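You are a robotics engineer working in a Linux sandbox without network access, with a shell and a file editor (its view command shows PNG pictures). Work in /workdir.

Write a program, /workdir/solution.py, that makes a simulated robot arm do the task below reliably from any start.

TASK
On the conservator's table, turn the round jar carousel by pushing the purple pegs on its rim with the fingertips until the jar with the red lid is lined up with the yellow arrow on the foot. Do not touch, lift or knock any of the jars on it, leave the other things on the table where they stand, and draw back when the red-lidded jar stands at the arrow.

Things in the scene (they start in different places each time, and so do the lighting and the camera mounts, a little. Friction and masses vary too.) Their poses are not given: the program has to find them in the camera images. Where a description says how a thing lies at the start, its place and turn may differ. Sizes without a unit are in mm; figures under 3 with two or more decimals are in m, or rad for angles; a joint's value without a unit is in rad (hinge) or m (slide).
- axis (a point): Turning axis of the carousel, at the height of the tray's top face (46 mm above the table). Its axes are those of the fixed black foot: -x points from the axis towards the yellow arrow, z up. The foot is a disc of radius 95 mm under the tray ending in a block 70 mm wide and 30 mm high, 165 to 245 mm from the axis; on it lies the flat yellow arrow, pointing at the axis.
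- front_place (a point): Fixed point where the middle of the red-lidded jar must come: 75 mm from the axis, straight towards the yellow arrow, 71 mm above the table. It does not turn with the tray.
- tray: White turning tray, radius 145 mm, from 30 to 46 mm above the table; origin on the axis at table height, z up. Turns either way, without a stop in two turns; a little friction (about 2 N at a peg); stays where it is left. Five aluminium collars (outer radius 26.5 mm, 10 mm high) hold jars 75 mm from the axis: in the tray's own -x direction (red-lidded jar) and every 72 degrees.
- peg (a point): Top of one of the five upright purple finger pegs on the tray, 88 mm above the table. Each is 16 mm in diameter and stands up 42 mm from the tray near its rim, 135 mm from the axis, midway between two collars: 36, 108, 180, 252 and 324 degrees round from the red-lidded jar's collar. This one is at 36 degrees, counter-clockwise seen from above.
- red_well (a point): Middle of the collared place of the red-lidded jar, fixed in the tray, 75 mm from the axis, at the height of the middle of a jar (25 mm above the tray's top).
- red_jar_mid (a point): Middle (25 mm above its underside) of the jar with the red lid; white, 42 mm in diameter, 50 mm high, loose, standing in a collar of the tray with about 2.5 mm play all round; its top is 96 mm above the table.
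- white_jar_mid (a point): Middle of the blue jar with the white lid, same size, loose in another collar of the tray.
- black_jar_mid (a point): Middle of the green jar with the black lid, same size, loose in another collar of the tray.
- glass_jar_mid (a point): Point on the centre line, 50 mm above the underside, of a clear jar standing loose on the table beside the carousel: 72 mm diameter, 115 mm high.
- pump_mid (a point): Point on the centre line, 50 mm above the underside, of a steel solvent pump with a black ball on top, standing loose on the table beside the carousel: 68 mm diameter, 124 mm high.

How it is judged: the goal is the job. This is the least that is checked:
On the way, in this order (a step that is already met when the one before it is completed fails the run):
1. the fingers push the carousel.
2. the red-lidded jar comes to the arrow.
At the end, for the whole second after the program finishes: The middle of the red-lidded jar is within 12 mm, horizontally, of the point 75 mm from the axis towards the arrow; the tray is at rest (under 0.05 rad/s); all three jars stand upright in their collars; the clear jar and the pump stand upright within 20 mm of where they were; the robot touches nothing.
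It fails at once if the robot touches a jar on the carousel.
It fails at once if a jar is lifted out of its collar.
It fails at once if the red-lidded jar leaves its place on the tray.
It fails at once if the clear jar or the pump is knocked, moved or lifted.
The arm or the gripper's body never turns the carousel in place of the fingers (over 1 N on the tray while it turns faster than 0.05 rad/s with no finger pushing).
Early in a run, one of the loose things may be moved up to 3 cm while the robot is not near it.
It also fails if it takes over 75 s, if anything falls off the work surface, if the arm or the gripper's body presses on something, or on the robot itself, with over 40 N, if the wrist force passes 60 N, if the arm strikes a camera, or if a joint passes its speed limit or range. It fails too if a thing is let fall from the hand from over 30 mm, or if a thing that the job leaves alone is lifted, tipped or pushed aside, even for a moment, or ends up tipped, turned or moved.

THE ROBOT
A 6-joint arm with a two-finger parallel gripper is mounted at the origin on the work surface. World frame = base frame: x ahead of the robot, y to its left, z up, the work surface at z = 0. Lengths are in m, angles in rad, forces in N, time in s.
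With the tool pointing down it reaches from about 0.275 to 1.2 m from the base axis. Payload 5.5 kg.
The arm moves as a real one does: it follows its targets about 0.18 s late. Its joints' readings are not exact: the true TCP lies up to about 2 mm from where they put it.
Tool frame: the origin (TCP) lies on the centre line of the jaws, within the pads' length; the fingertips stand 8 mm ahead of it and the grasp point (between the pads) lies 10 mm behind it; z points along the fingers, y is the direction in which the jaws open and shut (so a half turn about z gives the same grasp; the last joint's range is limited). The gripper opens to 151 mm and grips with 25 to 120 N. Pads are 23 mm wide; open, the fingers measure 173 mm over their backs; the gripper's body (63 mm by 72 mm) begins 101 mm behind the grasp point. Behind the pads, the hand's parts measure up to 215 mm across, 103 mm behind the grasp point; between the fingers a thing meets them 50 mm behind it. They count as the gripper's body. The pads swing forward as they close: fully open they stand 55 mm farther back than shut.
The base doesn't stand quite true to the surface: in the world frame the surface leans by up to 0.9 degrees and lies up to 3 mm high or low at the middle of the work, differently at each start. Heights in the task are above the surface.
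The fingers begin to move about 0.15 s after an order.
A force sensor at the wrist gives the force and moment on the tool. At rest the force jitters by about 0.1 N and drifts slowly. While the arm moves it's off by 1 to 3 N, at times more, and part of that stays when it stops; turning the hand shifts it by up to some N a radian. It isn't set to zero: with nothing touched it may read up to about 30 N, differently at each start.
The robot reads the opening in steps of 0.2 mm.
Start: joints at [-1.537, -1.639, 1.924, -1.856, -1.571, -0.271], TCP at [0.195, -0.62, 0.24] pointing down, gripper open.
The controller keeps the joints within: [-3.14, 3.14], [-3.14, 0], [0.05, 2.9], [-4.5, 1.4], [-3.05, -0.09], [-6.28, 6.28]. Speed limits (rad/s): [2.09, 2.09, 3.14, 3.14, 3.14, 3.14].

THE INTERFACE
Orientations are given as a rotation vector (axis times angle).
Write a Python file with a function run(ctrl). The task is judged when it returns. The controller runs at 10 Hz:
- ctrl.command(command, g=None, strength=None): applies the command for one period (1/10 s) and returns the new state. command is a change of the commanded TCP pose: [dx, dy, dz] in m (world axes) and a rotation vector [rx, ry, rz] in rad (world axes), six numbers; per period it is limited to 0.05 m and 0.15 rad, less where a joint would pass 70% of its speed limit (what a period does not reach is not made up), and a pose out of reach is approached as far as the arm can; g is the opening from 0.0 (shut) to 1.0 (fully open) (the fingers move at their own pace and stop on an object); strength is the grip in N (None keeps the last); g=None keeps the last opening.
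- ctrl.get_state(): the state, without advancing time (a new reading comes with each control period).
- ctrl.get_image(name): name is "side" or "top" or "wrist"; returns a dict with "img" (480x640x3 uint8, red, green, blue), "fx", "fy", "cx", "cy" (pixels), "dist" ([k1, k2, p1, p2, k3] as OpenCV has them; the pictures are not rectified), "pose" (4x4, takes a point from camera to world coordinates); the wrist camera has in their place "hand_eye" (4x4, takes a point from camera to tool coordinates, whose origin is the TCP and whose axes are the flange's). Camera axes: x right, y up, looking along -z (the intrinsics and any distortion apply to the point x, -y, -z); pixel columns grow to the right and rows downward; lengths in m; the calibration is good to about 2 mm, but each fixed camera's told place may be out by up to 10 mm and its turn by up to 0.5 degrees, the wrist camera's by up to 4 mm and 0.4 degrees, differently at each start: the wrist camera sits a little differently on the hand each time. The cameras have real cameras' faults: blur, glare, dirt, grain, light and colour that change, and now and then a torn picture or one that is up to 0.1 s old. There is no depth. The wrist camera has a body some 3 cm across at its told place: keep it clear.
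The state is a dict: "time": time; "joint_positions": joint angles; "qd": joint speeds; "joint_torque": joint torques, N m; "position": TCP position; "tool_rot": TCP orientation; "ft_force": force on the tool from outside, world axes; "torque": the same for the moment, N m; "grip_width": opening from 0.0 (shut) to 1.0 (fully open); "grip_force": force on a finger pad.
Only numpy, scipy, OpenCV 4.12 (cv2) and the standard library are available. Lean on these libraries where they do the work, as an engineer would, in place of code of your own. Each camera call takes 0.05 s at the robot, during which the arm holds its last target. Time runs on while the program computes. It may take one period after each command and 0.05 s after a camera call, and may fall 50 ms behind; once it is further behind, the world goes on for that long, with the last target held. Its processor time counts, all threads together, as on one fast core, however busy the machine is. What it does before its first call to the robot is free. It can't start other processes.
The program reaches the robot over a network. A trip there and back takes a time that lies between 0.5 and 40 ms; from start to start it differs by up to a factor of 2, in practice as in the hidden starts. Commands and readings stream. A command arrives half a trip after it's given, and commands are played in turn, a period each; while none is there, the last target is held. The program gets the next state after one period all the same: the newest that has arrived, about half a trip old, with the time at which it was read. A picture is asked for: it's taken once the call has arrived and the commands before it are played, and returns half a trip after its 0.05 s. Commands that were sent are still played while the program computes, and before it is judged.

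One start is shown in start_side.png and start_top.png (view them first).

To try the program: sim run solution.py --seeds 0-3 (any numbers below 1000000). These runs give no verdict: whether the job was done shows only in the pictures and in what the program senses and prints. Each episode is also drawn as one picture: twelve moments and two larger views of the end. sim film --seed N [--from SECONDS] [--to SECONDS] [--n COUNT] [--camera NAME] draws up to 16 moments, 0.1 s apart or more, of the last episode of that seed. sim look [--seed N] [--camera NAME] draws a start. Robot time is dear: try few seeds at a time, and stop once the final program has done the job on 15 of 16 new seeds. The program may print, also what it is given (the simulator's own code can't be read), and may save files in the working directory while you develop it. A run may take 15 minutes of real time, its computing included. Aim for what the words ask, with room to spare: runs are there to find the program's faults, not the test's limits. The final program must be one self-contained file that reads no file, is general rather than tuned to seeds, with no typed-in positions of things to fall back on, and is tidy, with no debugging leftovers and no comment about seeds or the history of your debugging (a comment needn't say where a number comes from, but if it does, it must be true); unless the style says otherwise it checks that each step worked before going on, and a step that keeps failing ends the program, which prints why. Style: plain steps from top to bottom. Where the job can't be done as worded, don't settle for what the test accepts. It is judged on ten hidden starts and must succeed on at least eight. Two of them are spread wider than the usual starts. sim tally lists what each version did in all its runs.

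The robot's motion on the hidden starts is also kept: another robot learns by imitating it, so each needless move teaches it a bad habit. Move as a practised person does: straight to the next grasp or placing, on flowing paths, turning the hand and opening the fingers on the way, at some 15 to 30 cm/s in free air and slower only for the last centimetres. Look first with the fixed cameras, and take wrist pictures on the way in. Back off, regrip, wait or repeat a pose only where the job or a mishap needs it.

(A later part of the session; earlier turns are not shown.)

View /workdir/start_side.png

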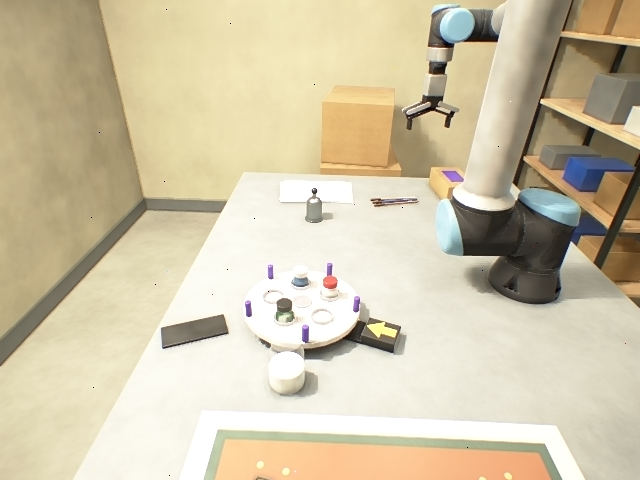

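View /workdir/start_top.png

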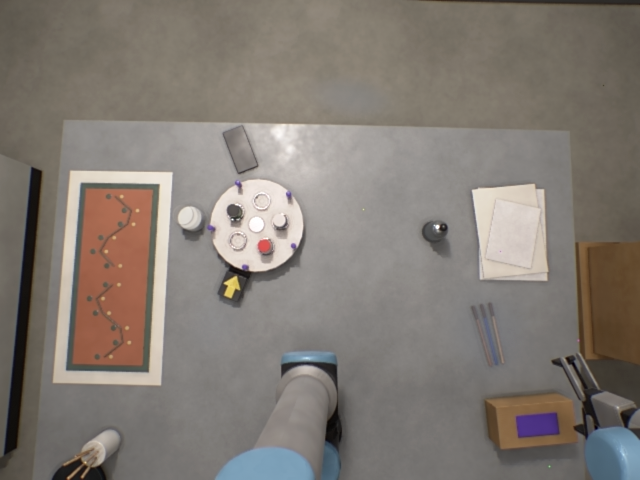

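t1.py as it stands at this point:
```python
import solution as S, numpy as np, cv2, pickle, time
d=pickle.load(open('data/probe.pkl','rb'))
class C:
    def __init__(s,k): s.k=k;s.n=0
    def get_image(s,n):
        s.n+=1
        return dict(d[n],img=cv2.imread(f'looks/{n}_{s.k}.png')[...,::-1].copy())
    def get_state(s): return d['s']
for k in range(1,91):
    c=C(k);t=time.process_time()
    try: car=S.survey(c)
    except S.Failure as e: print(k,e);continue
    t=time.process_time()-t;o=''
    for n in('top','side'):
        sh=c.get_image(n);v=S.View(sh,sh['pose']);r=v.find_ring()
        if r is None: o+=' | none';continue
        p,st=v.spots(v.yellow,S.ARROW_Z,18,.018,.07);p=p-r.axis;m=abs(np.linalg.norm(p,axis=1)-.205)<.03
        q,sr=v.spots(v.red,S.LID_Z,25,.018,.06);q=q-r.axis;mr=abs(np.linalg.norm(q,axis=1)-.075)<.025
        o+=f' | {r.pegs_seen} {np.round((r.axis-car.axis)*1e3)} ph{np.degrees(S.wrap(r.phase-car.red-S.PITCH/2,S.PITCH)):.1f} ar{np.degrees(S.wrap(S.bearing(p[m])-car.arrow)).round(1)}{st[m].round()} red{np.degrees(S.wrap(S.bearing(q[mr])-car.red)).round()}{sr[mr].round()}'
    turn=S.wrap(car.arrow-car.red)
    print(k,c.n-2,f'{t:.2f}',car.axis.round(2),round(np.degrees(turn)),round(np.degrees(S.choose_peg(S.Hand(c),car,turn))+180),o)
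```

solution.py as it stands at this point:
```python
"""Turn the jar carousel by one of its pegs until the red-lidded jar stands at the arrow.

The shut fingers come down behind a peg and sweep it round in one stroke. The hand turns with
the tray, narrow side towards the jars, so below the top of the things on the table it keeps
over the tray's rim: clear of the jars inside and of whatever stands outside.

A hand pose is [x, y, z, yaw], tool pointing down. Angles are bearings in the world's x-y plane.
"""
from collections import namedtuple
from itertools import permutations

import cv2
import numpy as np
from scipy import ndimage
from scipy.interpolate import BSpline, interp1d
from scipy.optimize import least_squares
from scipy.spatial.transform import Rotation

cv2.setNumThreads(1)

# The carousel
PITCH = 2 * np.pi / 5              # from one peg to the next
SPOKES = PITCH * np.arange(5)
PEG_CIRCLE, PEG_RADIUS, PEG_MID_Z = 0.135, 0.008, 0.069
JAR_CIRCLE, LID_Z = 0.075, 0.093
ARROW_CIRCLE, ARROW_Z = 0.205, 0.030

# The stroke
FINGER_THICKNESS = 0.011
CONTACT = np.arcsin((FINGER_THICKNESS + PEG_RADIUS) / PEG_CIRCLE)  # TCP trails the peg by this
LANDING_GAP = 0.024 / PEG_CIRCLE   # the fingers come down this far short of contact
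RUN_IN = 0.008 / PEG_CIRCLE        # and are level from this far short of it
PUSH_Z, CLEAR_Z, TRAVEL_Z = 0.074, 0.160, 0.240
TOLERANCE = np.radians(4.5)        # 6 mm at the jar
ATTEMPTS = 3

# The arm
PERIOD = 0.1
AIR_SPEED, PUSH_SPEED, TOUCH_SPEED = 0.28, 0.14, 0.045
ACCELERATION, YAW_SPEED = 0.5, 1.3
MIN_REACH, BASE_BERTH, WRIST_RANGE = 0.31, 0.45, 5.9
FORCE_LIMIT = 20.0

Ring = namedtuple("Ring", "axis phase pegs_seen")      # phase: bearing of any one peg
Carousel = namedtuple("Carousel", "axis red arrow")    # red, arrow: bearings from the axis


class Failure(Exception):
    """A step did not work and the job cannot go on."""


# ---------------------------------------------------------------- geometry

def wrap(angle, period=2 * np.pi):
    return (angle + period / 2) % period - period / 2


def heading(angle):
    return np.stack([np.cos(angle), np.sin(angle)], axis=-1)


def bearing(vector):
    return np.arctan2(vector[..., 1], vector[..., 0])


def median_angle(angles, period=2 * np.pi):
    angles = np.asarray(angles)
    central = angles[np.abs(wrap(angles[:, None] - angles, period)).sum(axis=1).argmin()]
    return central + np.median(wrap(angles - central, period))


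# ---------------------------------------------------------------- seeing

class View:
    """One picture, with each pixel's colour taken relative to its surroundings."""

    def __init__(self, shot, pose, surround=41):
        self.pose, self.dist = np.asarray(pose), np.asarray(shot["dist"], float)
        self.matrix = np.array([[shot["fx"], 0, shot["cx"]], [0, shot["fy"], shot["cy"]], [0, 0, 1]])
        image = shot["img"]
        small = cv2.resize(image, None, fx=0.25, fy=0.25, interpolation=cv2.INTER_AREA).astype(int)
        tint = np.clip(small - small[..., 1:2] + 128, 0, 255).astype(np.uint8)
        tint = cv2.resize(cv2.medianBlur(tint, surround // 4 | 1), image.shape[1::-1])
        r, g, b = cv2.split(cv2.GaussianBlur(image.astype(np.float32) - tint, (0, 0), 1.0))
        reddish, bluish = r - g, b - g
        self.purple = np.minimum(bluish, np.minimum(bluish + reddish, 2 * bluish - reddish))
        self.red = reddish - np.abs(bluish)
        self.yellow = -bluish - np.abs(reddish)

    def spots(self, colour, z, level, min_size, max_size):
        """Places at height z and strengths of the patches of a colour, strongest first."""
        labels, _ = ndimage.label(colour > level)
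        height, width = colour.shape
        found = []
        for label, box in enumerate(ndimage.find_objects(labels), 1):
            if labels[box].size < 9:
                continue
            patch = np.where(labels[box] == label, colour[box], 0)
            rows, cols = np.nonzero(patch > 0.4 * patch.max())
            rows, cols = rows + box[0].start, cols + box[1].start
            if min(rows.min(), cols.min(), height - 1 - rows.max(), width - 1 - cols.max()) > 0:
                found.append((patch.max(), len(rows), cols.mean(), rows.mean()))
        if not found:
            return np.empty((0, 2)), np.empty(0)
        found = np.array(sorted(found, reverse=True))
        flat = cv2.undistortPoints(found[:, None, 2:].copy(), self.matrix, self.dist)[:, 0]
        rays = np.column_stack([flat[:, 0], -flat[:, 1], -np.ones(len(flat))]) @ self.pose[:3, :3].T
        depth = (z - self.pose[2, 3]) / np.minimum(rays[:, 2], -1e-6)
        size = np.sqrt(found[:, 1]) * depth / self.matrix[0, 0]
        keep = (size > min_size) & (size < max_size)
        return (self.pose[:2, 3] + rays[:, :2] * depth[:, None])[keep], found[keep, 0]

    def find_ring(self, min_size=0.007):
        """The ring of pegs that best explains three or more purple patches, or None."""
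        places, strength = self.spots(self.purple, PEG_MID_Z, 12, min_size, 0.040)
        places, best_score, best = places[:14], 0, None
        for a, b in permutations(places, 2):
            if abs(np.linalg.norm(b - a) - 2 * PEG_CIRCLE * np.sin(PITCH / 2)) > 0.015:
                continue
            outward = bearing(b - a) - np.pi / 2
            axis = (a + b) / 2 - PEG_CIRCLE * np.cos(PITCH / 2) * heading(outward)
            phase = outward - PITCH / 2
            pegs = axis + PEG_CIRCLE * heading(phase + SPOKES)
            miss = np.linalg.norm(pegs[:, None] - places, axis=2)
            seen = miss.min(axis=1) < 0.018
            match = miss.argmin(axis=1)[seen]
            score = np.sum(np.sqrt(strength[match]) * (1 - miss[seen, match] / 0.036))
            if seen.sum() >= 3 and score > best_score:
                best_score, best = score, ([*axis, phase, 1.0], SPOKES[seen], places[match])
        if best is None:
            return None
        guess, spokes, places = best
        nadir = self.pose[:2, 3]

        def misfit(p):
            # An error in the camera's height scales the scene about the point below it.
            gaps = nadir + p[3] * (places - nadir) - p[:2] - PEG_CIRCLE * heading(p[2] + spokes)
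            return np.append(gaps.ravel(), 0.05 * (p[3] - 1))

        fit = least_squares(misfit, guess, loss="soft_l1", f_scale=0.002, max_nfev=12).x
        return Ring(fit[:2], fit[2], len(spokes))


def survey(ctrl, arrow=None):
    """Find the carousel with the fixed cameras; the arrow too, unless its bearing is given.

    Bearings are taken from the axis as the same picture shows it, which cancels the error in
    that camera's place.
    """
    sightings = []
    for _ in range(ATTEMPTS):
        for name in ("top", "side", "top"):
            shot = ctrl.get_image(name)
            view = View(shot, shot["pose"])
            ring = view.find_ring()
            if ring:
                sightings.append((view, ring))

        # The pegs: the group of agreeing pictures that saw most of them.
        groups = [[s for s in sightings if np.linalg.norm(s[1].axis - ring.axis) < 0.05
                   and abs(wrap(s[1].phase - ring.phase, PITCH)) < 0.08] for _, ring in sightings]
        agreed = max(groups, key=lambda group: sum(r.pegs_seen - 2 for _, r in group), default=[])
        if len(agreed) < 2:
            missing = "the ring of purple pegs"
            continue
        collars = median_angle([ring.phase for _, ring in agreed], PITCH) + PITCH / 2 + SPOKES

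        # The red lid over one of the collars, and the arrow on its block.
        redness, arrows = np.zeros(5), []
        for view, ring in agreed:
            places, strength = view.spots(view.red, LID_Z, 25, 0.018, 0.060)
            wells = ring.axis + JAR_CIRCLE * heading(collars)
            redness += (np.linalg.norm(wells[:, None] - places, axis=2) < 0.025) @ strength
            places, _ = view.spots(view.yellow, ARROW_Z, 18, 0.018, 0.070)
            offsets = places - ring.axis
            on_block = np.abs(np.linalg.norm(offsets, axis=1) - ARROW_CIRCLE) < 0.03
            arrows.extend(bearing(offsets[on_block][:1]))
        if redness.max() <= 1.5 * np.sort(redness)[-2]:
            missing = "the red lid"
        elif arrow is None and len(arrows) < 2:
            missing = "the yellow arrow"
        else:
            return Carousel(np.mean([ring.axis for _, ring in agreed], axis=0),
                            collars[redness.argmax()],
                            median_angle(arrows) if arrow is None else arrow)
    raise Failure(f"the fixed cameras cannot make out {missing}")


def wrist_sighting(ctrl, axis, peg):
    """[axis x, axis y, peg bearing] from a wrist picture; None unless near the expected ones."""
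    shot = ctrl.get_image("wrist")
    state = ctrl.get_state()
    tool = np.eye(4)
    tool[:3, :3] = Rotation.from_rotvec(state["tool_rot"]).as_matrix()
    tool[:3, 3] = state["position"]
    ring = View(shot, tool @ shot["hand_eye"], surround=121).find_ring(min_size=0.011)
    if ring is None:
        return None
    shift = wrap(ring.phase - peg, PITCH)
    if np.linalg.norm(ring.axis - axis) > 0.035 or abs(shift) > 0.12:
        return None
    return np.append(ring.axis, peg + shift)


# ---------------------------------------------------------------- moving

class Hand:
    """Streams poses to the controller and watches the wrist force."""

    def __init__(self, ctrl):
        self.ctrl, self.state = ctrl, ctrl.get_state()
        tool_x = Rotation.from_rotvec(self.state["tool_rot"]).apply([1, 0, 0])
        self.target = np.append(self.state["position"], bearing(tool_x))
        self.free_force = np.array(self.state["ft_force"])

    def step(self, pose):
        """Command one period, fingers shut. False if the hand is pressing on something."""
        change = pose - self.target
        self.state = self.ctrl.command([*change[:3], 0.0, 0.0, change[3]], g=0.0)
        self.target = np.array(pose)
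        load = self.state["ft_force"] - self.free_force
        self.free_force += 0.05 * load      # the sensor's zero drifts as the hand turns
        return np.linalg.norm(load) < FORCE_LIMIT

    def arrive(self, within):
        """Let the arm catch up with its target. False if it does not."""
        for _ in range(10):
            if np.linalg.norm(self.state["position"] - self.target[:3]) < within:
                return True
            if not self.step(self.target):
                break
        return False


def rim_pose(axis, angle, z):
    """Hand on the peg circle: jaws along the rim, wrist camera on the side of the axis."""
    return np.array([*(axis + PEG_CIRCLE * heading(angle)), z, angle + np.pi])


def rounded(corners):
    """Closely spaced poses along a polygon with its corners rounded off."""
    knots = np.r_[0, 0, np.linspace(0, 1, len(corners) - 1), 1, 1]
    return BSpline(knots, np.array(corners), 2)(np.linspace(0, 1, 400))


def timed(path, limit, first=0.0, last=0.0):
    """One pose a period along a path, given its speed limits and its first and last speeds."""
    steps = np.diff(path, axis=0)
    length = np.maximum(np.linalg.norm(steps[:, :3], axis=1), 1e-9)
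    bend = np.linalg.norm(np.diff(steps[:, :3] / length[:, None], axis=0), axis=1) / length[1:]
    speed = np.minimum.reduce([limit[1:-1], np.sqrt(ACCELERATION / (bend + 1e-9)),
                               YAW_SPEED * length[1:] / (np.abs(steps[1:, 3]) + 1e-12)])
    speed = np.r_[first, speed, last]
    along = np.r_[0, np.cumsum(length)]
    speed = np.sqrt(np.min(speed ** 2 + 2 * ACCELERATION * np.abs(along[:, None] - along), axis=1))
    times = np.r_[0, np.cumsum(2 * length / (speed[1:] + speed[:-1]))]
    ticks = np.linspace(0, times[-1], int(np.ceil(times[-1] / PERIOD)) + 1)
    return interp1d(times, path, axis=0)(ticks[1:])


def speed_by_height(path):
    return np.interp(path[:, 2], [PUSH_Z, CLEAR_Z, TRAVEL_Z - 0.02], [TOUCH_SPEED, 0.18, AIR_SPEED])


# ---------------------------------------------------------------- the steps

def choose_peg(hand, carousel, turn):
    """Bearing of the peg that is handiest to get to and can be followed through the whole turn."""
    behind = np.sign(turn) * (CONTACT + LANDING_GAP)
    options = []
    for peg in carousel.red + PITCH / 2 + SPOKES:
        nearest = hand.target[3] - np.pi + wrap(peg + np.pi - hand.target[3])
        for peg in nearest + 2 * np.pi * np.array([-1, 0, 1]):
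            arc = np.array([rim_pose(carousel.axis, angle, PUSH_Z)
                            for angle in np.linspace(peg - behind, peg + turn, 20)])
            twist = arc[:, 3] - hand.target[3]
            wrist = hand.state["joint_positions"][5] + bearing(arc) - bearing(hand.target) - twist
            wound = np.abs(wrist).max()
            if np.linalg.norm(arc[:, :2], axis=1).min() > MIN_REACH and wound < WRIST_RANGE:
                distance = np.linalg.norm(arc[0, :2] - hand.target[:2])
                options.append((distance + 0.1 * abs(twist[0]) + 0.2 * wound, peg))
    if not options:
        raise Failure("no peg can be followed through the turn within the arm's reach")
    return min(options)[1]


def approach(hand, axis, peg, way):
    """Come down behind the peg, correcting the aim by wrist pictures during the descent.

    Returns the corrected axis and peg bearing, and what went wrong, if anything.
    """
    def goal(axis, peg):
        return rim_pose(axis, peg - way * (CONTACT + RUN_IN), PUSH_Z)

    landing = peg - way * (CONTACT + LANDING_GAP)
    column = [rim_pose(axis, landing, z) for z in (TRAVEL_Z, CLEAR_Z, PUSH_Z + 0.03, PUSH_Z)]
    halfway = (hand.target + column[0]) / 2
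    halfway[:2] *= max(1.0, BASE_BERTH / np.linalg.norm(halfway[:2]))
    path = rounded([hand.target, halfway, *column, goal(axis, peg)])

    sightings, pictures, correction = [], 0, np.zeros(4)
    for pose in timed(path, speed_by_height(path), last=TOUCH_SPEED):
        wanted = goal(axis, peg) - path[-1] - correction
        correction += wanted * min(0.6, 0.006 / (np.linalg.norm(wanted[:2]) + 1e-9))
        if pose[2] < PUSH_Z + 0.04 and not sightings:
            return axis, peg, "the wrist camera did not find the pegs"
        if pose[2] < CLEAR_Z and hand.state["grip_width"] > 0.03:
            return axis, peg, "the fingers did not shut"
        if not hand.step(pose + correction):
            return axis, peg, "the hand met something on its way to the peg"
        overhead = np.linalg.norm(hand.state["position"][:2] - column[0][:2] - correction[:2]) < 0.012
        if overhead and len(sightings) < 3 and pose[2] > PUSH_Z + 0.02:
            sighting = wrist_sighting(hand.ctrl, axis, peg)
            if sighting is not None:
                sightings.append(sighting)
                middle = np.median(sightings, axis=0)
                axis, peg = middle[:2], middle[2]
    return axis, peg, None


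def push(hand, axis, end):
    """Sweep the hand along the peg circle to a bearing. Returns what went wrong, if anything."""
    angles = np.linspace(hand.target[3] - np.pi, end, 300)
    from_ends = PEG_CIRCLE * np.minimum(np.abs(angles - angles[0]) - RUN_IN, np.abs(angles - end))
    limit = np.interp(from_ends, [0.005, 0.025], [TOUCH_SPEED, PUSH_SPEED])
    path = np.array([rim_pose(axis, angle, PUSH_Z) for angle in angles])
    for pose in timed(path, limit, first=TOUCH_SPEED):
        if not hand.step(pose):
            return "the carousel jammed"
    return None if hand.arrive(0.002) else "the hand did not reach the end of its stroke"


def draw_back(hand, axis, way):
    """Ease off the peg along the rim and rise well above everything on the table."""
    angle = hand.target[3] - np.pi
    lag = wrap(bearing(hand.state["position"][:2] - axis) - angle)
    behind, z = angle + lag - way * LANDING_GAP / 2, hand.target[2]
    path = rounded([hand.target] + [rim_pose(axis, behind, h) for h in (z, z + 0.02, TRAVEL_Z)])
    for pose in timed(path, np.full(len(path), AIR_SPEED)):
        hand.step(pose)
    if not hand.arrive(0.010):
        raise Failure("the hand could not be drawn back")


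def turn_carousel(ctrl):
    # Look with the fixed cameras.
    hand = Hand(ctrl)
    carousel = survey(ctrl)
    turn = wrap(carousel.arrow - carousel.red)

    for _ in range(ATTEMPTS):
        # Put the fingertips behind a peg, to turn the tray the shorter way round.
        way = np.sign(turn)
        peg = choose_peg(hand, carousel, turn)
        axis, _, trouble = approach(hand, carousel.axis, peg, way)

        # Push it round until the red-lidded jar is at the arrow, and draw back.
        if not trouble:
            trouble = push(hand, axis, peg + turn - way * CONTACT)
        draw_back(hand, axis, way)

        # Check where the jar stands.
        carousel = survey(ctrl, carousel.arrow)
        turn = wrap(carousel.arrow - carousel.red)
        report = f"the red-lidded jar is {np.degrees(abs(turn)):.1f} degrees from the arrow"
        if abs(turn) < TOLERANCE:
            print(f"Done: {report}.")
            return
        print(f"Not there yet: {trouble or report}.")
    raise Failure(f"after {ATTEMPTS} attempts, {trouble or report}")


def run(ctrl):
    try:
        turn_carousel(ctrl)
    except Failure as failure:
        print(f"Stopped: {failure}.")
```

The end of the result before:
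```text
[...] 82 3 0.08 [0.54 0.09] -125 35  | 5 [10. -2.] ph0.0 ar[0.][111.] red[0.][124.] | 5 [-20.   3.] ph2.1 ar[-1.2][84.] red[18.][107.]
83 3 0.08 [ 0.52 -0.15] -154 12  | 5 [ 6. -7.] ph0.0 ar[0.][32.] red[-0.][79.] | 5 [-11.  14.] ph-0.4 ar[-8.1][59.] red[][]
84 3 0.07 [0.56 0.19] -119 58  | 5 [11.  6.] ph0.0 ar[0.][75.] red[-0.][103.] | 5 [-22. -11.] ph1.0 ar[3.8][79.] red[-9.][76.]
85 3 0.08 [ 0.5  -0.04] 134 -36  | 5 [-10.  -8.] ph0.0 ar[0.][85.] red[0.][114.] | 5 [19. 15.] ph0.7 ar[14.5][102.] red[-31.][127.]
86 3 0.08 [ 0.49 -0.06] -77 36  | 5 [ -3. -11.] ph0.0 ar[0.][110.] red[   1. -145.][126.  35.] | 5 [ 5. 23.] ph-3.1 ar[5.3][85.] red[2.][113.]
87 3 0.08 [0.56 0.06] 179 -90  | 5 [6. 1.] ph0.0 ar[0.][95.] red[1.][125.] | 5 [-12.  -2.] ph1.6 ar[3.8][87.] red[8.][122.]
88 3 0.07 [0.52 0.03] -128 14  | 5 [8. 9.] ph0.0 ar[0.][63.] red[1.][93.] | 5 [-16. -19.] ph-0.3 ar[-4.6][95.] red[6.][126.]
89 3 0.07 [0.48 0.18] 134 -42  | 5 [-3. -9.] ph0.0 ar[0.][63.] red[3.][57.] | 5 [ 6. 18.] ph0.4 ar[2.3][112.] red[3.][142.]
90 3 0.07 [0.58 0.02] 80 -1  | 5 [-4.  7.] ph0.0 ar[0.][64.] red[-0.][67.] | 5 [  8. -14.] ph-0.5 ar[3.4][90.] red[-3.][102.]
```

```bash
cd /workdir; python3 - <<'E'
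s=open('solution.py').read()
s=s.replace("def find_ring(self, min_size=0.007):","def find_ring(self, min_size=0.007, height_known=True):")
s=s.replace("0.05 * (p[3] - 1))","(10 if height_known else 0.05) * (p[3] - 1))")
s=s.replace('''    ring = View(shot, tool @ shot["hand_eye"], surround=121).find_ring(min_size=0.011)
''','''    view = View(shot, tool @ shot["hand_eye"], surround=121)
    ring = view.find_ring(min_size=0.011, height_known=False)
''')
open('solution.py','w').write(s)
E
python3 t1.py | cut -d'|' -f1,3 | awk 'NR%3==1'
cat > tail.py <<'E'

import pickle, time
_run=run
class P:
    def __init__(s,c): s.c=c;s.log=[];s.imgs=[]
    def get_state(s): return s.c.get_state()
    def get_image(s,n):
        i=s.c.get_image(n);s.imgs.append((n,i,s.c.get_state()));return i
    def command(s,c,**k):
        st=s.c.command(c,**k);s.log.append((list(c),st));return st
def _w(f,fmt):
    def g(*a,**k):
        r=f(*a,**k);print(f.__name__,round(_p.get_state()['time'],2),fmt(r));return r
    return g
survey=_w(survey,lambda r:((r.axis*1e3).round(1),round(np.degrees(r.red),1),round(np.degrees(r.arrow),1)))
choose_peg=_w(choose_peg,lambda r:round(np.degrees(r),1))
wrist_sighting=_w(wrist_sighting,lambda r:(round(_p.get_state()['position'][2],3),None if r is None else (r*[1e3,1e3,57.296]).round(1)))
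def run(ctrl):
    global _p
    np.set_printoptions(legacy='1.25',suppress=True)
    _p=P(ctrl);_run(_p)
    n='data/r%d.pkl'%(int(_p.imgs[0][1]['img'].sum())%1000000);print(n)
    pickle.dump((_p.log,_p.imgs),open(n,'wb'))
E
cat solution.py tail.py > dev.py; sim run dev.py --seeds 1-2
```

```text
1 3 0.10 [0.46 0.15] -155 28  | 5 [ 4. -9.] ph0.3 ar[2.][54.] red[3.][134.]
4 3 0.07 [ 0.59 -0.05] -89 36  | 5 [35. 38.] ph3.1 ar[2.3][81.] red[1.][117.]
7 3 0.08 [ 0.62 -0.01] 91 -17  | 5 [13. -7.] ph3.5 ar[3.3][85.] red[8.][93.]
10 3 0.08 [ 0.53 -0.12] 84 -30  | 5 [-10.  14.] ph-0.3 ar[1.7][86.] red[6.][120.]
13 3 0.08 [ 0.6  -0.02] -41 -12  | 5 [-3. 20.] ph-1.4 ar[-1.4][100.] red[-11.][144.]
16 3 0.07 [ 0.64 -0.09] 81 -42  | 5 [25.  4.] ph2.4 ar[3.4][67.] red[1.][76.]
19 3 0.07 [0.56 0.2 ] 170 -68  | 5 [21.  1.] ph-0.1 ar[-0.9][86.] red[9.][68.]
22 3 0.08 [0.61 0.04] 86 -21  | 5 [ 3. 16.] ph0.3 ar[-0.][103.] red[-4.][139.]
25 3 0.10 [ 0.62 -0.23] 100 -29  | 5 [-22. -14.] ph-0.4 ar[-1.][76.] red[4.][125.]
28 3 0.10 [ 0.54 -0.02] 54 -62  | 5 [22. -1.] ph-1.3 ar[-2.9][97.] red[2.][128.]
31 3 0.08 [ 0.55 -0.16] -90 -14  | 4 [17.  3.] ph0.1 ar[-1.6][76.] red[1.][100.]
34 3 0.07 [0.57 0.18] 68 -21  | 5 [11. -5.] ph4.3 ar[3.7][87.] red[2.][131.]
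37 3 0.07 [0.59 0.1 ] -58 44  | 5 [24. 20.] ph-1.0 ar[-1.][101.] red[-2.][153.]
40 3 0.07 [ 0.53 -0.03] -135 50  | 5 [ 8. 19.] ph-1.5 ar[-0.7][89.] red[-2.][137.]
43 3 0.07 [ 0.57 -0.07] -114 11  | 5 [12.  1.] ph1.6 ar[3.2][87.] red[4.][131.]
46 3 0.08 [ 0.6  -0.04] 103 -75  | 5 [1. 4.] ph2.1 ar[2.5][71.] red[5.][121.]
49 3 0.08 [0.54 0.15] 42 2  | 5 [16. 20.] ph-1.7 ar[-3.1][101.] red[-4.][148.]
52 3 0.07 [0.56 0.  ] -45 -21  | 5 [ 18. -14.] ph1.0 ar[1.8][56.] red[-11.][59.]
55 3 0.07 [0.54 0.15] 55 -27  | 5 [-19.  -9.] ph0.4 ar[1.4][110.] red[-3.][131.]
58 3 0.07 [0.54 0.19] -78 47  | 5 [24. 23.] ph1.6 ar[0.8][76.] red[1.][103.]
61 3 0.07 [0.57 0.16] 55 -7  | 5 [ 18. -24.] ph3.0 ar[3.6][103.] red[-1.][141.]
64 3 0.08 [0.59 0.11] 145 -42  | 5 [ 15. -12.] ph0.0 ar[-1.7][109.] red[7.][146.]
67 3 0.07 [ 0.5  -0.13] -140 19  | 5 [ 26. -48.] ph1.6 ar[0.5][89.] red[5.][114.]
70 3 0.07 [ 0.58 -0.04] -41 -25  | 5 [9. 3.] ph-0.3 ar[-0.5][36.] red[-2.][73.]
73 3 0.07 [ 0.49 -0.07] -88 -8  | 5 [-14.  30.] ph1.9 ar[2.8][38.] red[4.][71.]
76 3 0.07 [0.6  0.24] 50 8  | 5 [ -9. -12.] ph2.2 ar[2.4][72.] red[-7.][87.]
79 3 0.07 [ 0.51 -0.05] -145 55  | 5 [25. 49.] ph2.7 ar[3.5][61.] red[5.][69.]
82 3 0.06 [0.54 0.09] -125 35  | 5 [-21.  11.] ph2.1 ar[1.8][84.] red[8.][107.]
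85 3 0.07 [ 0.5  -0.06] 134 -36  | 5 [ 18. -19.] ph0.8 ar[0.8][102.] red[7.][127.]
88 3 0.07 [0.52 0.04] -128 14  | 5 [-17. -14.] ph-0.4 ar[-2.5][95.] red[2.][126.]
seed 1: ran (11.43 s)
  peaks (forces smoothed over 0.04 s; joint_speed as a share of its limit): {'wrist_N': 3.32, 'joint_speed': 0.47}
  printed:
    survey 0.25 (array([457.3, 145.1]), 28.0, -126.8)
    choose_peg 0.25 -152.0
    wrist_sighting 3.45 (0.203, array([ 459.3,  142.4, -150.9]))
    wrist_sighting 3.64 (0.19, array([ 460. ,  139.3, -151.1]))
    wrist_sighting 3.84 (0.173, array([ 460. ,  138.6, -151.2]))
    survey 10.12 (array([458. , 145.2]), 235.8, -126.8)
    Done: the red-lidded jar is 2.5 degrees from the arrow.
    data/r378461.pkl
seed 2: ran (9.67 s)
  peaks (forces smoothed over 0.04 s; joint_speed as a share of its limit): {'wrist_N': 3.41, 'joint_speed': 0.39}
  printed:
    survey 0.21 (array([653.6,  -1.8]), -153.4, 151.3)
    choose_peg 0.21 -189.4
    wrist_sighting 3.38 (0.203, array([ 643.6,   -4.7, -188.4]))
    wrist_sighting 3.57 (0.188, array([ 641.9,   -7.2, -188.5]))
    wrist_sighting 3.74 (0.172, array([ 642.3,   -6.7, -188.4]))
    survey 8.37 (array([654.2,  -1.9]), 152.4, 151.3)
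    Done: the red-lidded jar is 1.0 degrees from the arrow.
    data/r421469.pkl
seed 1 drawn, picture: /workdir/pics/film_3_1.png
seed 2 drawn, picture: /workdir/pics/film_3_2.png
2 run
```

View /workdir/pics/film_3_1.png

```bash
cd /workdir; cat > show.py <<'E'
import pickle,sys,numpy as np,cv2
np.set_printoptions(suppress=True,linewidth=200)
log,imgs=pickle.load(open(sys.argv[1],'rb'))
f0=log[0][1]['ft_force'];pv=log[0][1]
if len(sys.argv)>2:
  for c,s in log:
    print(round(s['time'],2),(np.array(c)[[0,1,2,5]]*1e3).round(0),(s['position']*1e3).round(1),round(np.linalg.norm(s['position']-pv['position'])/(s['time']-pv['time']+1e-9),3),(s['ft_force']-f0).round(1),round(s['grip_force'],1));pv=s
I=[i['img'] for n,i,s in imgs]
while len(I)%3:I.append(I[0]*0)
cv2.imwrite('m.png',np.vstack([np.hstack(I[k:k+3]) for k in range(0,len(I),3)])[...,::-1])
E
python3 show.py data/r378461.pkl 1
```

View /workdir/m.png

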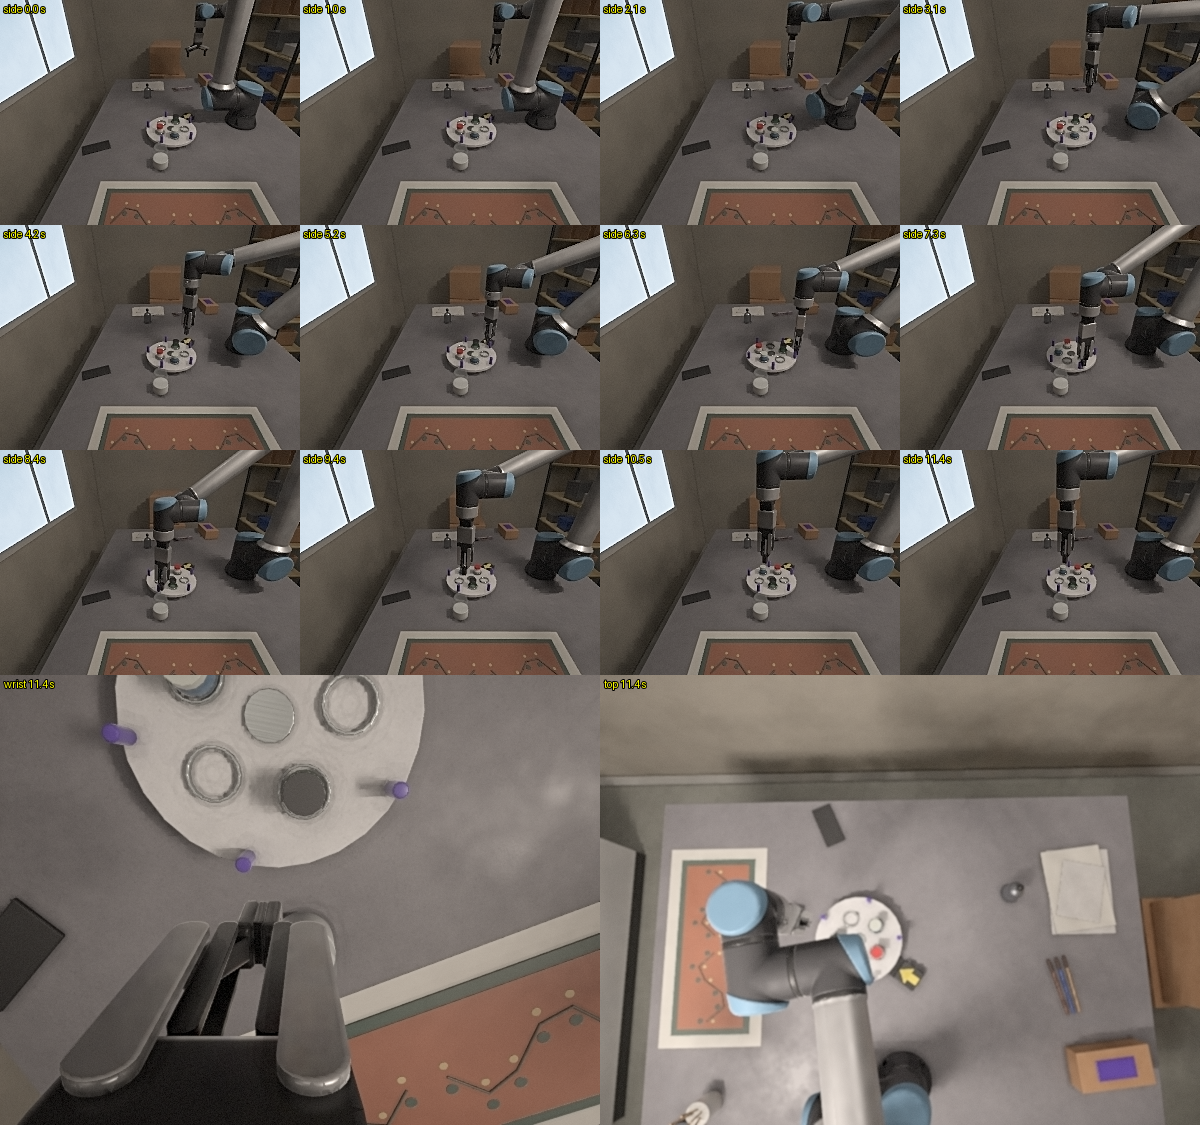

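```text
0.35 [ 2.  4. -0. 14.] [ 195.1 -620.   240. ] 0.0 [0. 0. 0.] 0.0
0.45 [ 2.  5. -0. 18.] [ 195.6 -618.8  240. ] 0.013 [-0.2 -0.3 -0.2] 0.0
0.55 [ 4. 11. -0. 39.] [ 196.9 -615.5  240. ] 0.035 [0.1 0.  0.3] 0.0
0.65 [ 6. 16. -0. 55.] [ 199.4 -609.2  240. ] 0.068 [-0.  -0.4 -0.8] 0.0
0.75 [ 8. 20. -0. 71.] [ 203.6 -598.5  239.9] 0.115 [ 0.2 -0.  -1.7] 0.0
0.85 [ 9. 25. -0. 85.] [ 209.7 -583.4  240.1] 0.162 [-0.5 -1.  -0.8] 0.0
0.95 [10. 26. -0. 88.] [ 217.4 -563.7  240.2] 0.212 [ 0.4 -0.2 -0.5] 0.0
1.05 [ 9. 26. -0. 88.] [ 226.3 -540.6  240.4] 0.248 [-0.4 -0.   0.5] 0.0
1.15 [ 9. 26. -0. 88.] [ 235.7 -515.6  240.4] 0.266 [-0.4  0.  -1.7] 0.0
1.25 [ 9. 26. -0. 87.] [ 245.1 -490.   240.5] 0.273 [ 0.9  0.8 -0. ] 0.0
1.35 [ 9. 26. -0. 87.] [ 254.3 -464.   240.5] 0.276 [0.8 1.  0.2] 0.0
1.45 [ 8. 26. -0. 86.] [ 263.3 -437.9  240.5] 0.276 [ 2.3  2.1 -0.8] 0.0
1.55 [ 8. 26. -0. 86.] [ 272.1 -411.7  240.5] 0.277 [ 1.   2.  -0.1] 0.0
1.65 [ 8. 27. -0. 85.] [ 280.6 -385.3  240.5] 0.277 [ 0.4  3.  -0.6] 0.0
1.75 [ 7. 27. -0. 85.] [ 288.8 -358.9  240.4] 0.277 [ 0.6  2.2 -0.8] 0.0
1.85 [ 7. 27. -0. 84.] [ 296.7 -332.4  240.4] 0.277 [1.7 2.5 1.9] 0.0
1.95 [ 7. 27. -0. 83.] [ 304.2 -305.8  240.4] 0.277 [ 2.3  2.9 -0.9] 0.0
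2.05 [ 6. 27. -0. 82.] [ 311.4 -279.1  240.3] 0.277 [1.  2.7 0. ] 0.0
2.15 [ 6. 27. -0. 81.] [ 318.  -252.2  240.3] 0.277 [ 1.3  3.9 -0.6] 0.0
2.25 [ 5. 27. -0. 80.] [ 324.2 -225.2  240.3] 0.277 [ 2.4  3.2 -0.8] 0.0
2.35 [ 4. 27. -0. 78.] [ 329.9 -198.2  240.2] 0.277 [1.1 3.3 0.3] 0.0
2.45 [ 4. 27. -0. 77.] [ 334.8 -171.   240.2] 0.277 [0.8 2.1 0. ] 0.0
2.55 [ 4. 27. -1. 77.] [ 339.2 -143.6  240.1] 0.277 [ 0.7  3.6 -0.9] 0.0
2.65 [ 4. 27. -1. 77.] [ 343.2 -116.3  239.8] 0.276 [1.  3.7 0.7] 0.0
2.75 [ 4. 27. -3. 77.] [347. -89. 239.] 0.276 [0.5 3.1 1.2] 0.0
2.85 [ 4. 26. -4. 74.] [350.7 -61.7 237.4] 0.275 [0.9 3.4 0.1] 0.0
2.95 [ 3. 22. -5. 61.] [354.4 -34.8 234.8] 0.273 [-0.9  3.6  0.2] 0.0
3.05 [ 2. 16. -7. 45.] [357.6  -9.7 231. ] 0.256 [ 0.   3.4 -0.7] 0.0
3.15 [ 1. 10. -8. 28.] [360.2  11.7 225.8] 0.222 [0.4 4.9 0.6] 0.0
3.25 [ 1.  4. -8. 11.] [362.1  27.9 219.3] 0.176 [ 0.6  5.7 -0.8] 0.0
3.35 [  0.   0. -11.   1.] [363.2  38.6 211.7] 0.131 [-0.8  4.2 -0.2] 0.0
3.55 [  2.  -3. -16.  11.] [363.8  46.3 196. ] 0.088 [-0.3  4.9 -0.5] 0.0
3.74 [  1.  -2. -19.   3.] [365.5  45.4 181.5] 0.076 [ 0.1  4.4 -0.1] 0.0
3.94 [  1.  -2. -16.   0.] [366.8  43.4 163.6] 0.091 [-0.7  4.  -1.3] 0.0
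4.04 [  0.  -1. -14.   0.] [367.5  42.5 154.9] 0.087 [-0.3  4.6  0.6] 0.0
4.14 [  0.  -0. -12.   0.] [367.9  41.4 142.7] 0.122 [0.1 4.5 0.3] 0.0
4.24 [  0.  -0. -10.   0.] [368.   40.7 129.9] 0.128 [-0.1  3.9 -0.5] 0.0
4.34 [ 0. -0. -9.  0.] [368.1  40.4 118.2] 0.117 [-0.1  3.8 -0.2] 0.0
4.44 [ 0. -0. -7.  0.] [368.1  40.2 107.9] 0.103 [-0.2  3.7 -0. ] 0.0
4.54 [-0.  1. -6. -5.] [368.1  40.1  99. ] 0.089 [ 0.1  4.  -0.1] 0.0
4.64 [ -2.   2.  -5. -19.] [367.9  40.3  91.3] 0.077 [ 0.4  3.6 -0.1] 0.0
4.74 [ -3.   3.  -3. -29.] [367.2  41.1  84.9] 0.065 [ 0.6  3.8 -0.4] 0.0
4.84 [ -3.   3.  -1. -32.] [365.5  42.8  80. ] 0.055 [ 0.3  3.9 -0.4] 0.0
4.94 [ -3.   3.  -0. -33.] [363.2  45.3  77. ] 0.046 [ 0.3  3.8 -0.3] 0.0
5.04 [ -3.   3.   0. -33.] [360.4  48.3  75.2] 0.044 [-0.4  4.1 -0.1] 0.0
5.14 [ -3.   4.   0. -33.] [357.5  51.5  74.4] 0.044 [0.4 3.6 0.1] 0.0
5.24 [ -3.   4.   0. -33.] [354.7  54.9  74.1] 0.044 [ 0.1  4.4 -0.8] 0.0
5.34 [ -3.   5.   0. -45.] [352.1  58.3  74.1] 0.043 [ 1.5  1.8 -0.6] 0.9
5.44 [ -5.   8.   0. -72.] [349.3  62.4  74.2] 0.049 [ 2.8  2.3 -0.8] 1.0
5.54 [  -6.   12.    0. -100.] [345.8  68.1  74.2] 0.067 [ 4.   1.8 -0.3] 1.2
5.64 [  -5.   13.    0. -103.] [341.3  76.5  74.2] 0.096 [ 3.2  1.5 -0.4] 1.3
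5.74 [  -3.   14.    0. -103.] [336.5  87.5  74.3] 0.12 [1.7 1.7 0.7] 1.2
5.84 [  -2.   14.    0. -103.] [332.3 100.   74.3] 0.132 [3.4 1.2 0.4] 1.3
5.94 [  -0.   14.    0. -103.] [329.  113.2  74.2] 0.136 [ 2.6  0.8 -0.4] 1.3
6.04 [   1.   14.    0. -103.] [327.1 126.7  74.2] 0.137 [ 3.  -0.2  0.3] 1.3
6.14 [   2.   14.    0. -103.] [326.5 140.4  74.3] 0.137 [ 3.1  0.7 -0.4] 1.3
6.24 [   4.   13.    0. -103.] [327.3 154.2  74.3] 0.138 [ 2.4  0.4 -0.3] 1.3
6.34 [   5.   13.    0. -103.] [329.5 167.8  74.2] 0.137 [ 1.3 -0.6 -2.1] 1.3
6.44 [   7.   12.    0. -103.] [333.  181.   74.2] 0.137 [ 2.1 -0.5 -1.7] 1.2
6.54 [   8.   12.    0. -103.] [337.9 193.9  74.1] 0.137 [ 0.5 -0.1 -2.2] 1.2
6.64 [   9.   11.    0. -103.] [344.  206.2  74.1] 0.137 [-0.7 -0.8 -2.3] 1.2
6.74 [  10.   10.    0. -103.] [351.4 217.8  74. ] 0.138 [-1.6 -0.7 -1.1] 1.2
6.84 [  11.    9.    0. -103.] [360.1 228.7  74. ] 0.139 [-2.2  1.2 -2.8] 1.1
6.94 [  12.    7.    0. -103.] [369.8 238.5  74. ] 0.138 [-2.7  1.4 -0.9] 1.2
7.04 [  12.    6.    0. -103.] [380.5 247.3  74. ] 0.139 [-1.9  1.4 -1.4] 1.2
7.14 [  13.    5.    0. -103.] [392. 255.  74.] 0.138 [-2.6  2.  -0.9] 1.2
7.24 [  13.    4.    0. -103.] [404.3 261.4  74. ] 0.139 [-2.9  0.7 -1.9] 1.2
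7.34 [  14.    2.    0. -103.] [417.2 266.5  74. ] 0.138 [-3.5  1.2 -0.9] 1.2
7.44 [  14.    1.    0. -103.] [430.6 270.2  74. ] 0.139 [-3.   2.  -0.2] 1.2
7.54 [  14.   -1.    0. -103.] [444.3 272.6  74. ] 0.139 [-3.6  1.6 -0.8] 1.2
7.64 [  14.   -2.    0. -103.] [458.1 273.5  73.9] 0.138 [-3.6  1.7 -0.6] 1.2
7.74 [  13.   -4.    0. -103.] [472. 273.  74.] 0.139 [-3.2  1.3  0.6] 1.2
7.84 [ 10.  -4.   0. -82.] [485.8 271.1  74. ] 0.139 [-3.3  3.3 -0.2] 1.1
7.94 [  6.  -3.   0. -52.] [498.5 268.1  74. ] 0.131 [-1.5  1.7  0.2] 1.0
8.04 [  4.  -2.   0. -35.] [508.6 264.8  74. ] 0.107 [-2.6  1.8 -1.3] 0.9
8.14 [  2.  -1.   0. -18.] [515.9 261.9  74. ] 0.078 [-1.7  1.8 -0.2] 0.8
8.24 [0. 0. 0. 0.] [520.6 259.8  73.9] 0.052 [-2.3  1.7 -1. ] 0.8
8.34 [0. 0. 0. 0.] [523.1 258.6  73.9] 0.028 [-1.7  0.9 -0.8] 0.7
8.44 [-2.  1.  0. 16.] [524.1 258.1  74. ] 0.011 [-2.2  1.6 -1. ] 0.7
8.54 [-6.  3.  1. 47.] [523.8 258.2  74. ] 0.003 [-1.2 -0.2 -0.6] 0.0
8.64 [-4.  2.  4. 33.] [521.5 259.3  74.5] 0.026 [-1.5 -0.3 -0.4] 0.0
8.74 [-1.  0.  7.  7.] [517.6 261.1  76.3] 0.047 [-1.3 -0.4 -1. ] 0.0
8.84 [ 0.  0. 12.  0.] [514.5 262.6  80.4] 0.054 [-1.3 -0.6 -0.6] 0.0
8.94 [ 0.  0. 16. -0.] [513.  263.3  87.8] 0.076 [-1.9 -0.1 -1.6] 0.0
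9.04 [ 0.  0. 21.  0.] [512.5 263.6  99.1] 0.113 [-1.  -0.4 -1.5] 0.0
9.14 [ 0. -0. 25.  0.] [512.5 263.7 114.7] 0.156 [-1.3  0.2 -0.7] 0.0
9.24 [ 0.  0. 24. -0.] [512.6 263.7 134.6] 0.199 [-0.8  0.1 -0.5] 0.0
9.34 [ 0.  0. 20.  0.] [512.8 263.8 157.4] 0.228 [-1.7 -0.8 -0.3] 0.0
9.44 [ 0.  0. 16.  0.] [513.  263.8 180. ] 0.226 [-1.6  0.   1. ] 0.0
9.54 [ 0.  0. 11. -0.] [512.9 263.9 199.8] 0.198 [-1.2  0.3  0.6] 0.0
9.64 [0. 0. 7. 0.] [512.9 263.8 215.7] 0.159 [-1.4 -0.5  0.2] 0.0
9.74 [0. 0. 2. 0.] [512.8 263.8 227.4] 0.117 [-0.9 -0.4  1.1] 0.0
9.84 [0. 0. 0. 0.] [512.6 263.8 234.6] 0.072 [-1.2 -0.4  0.8] 0.0
```

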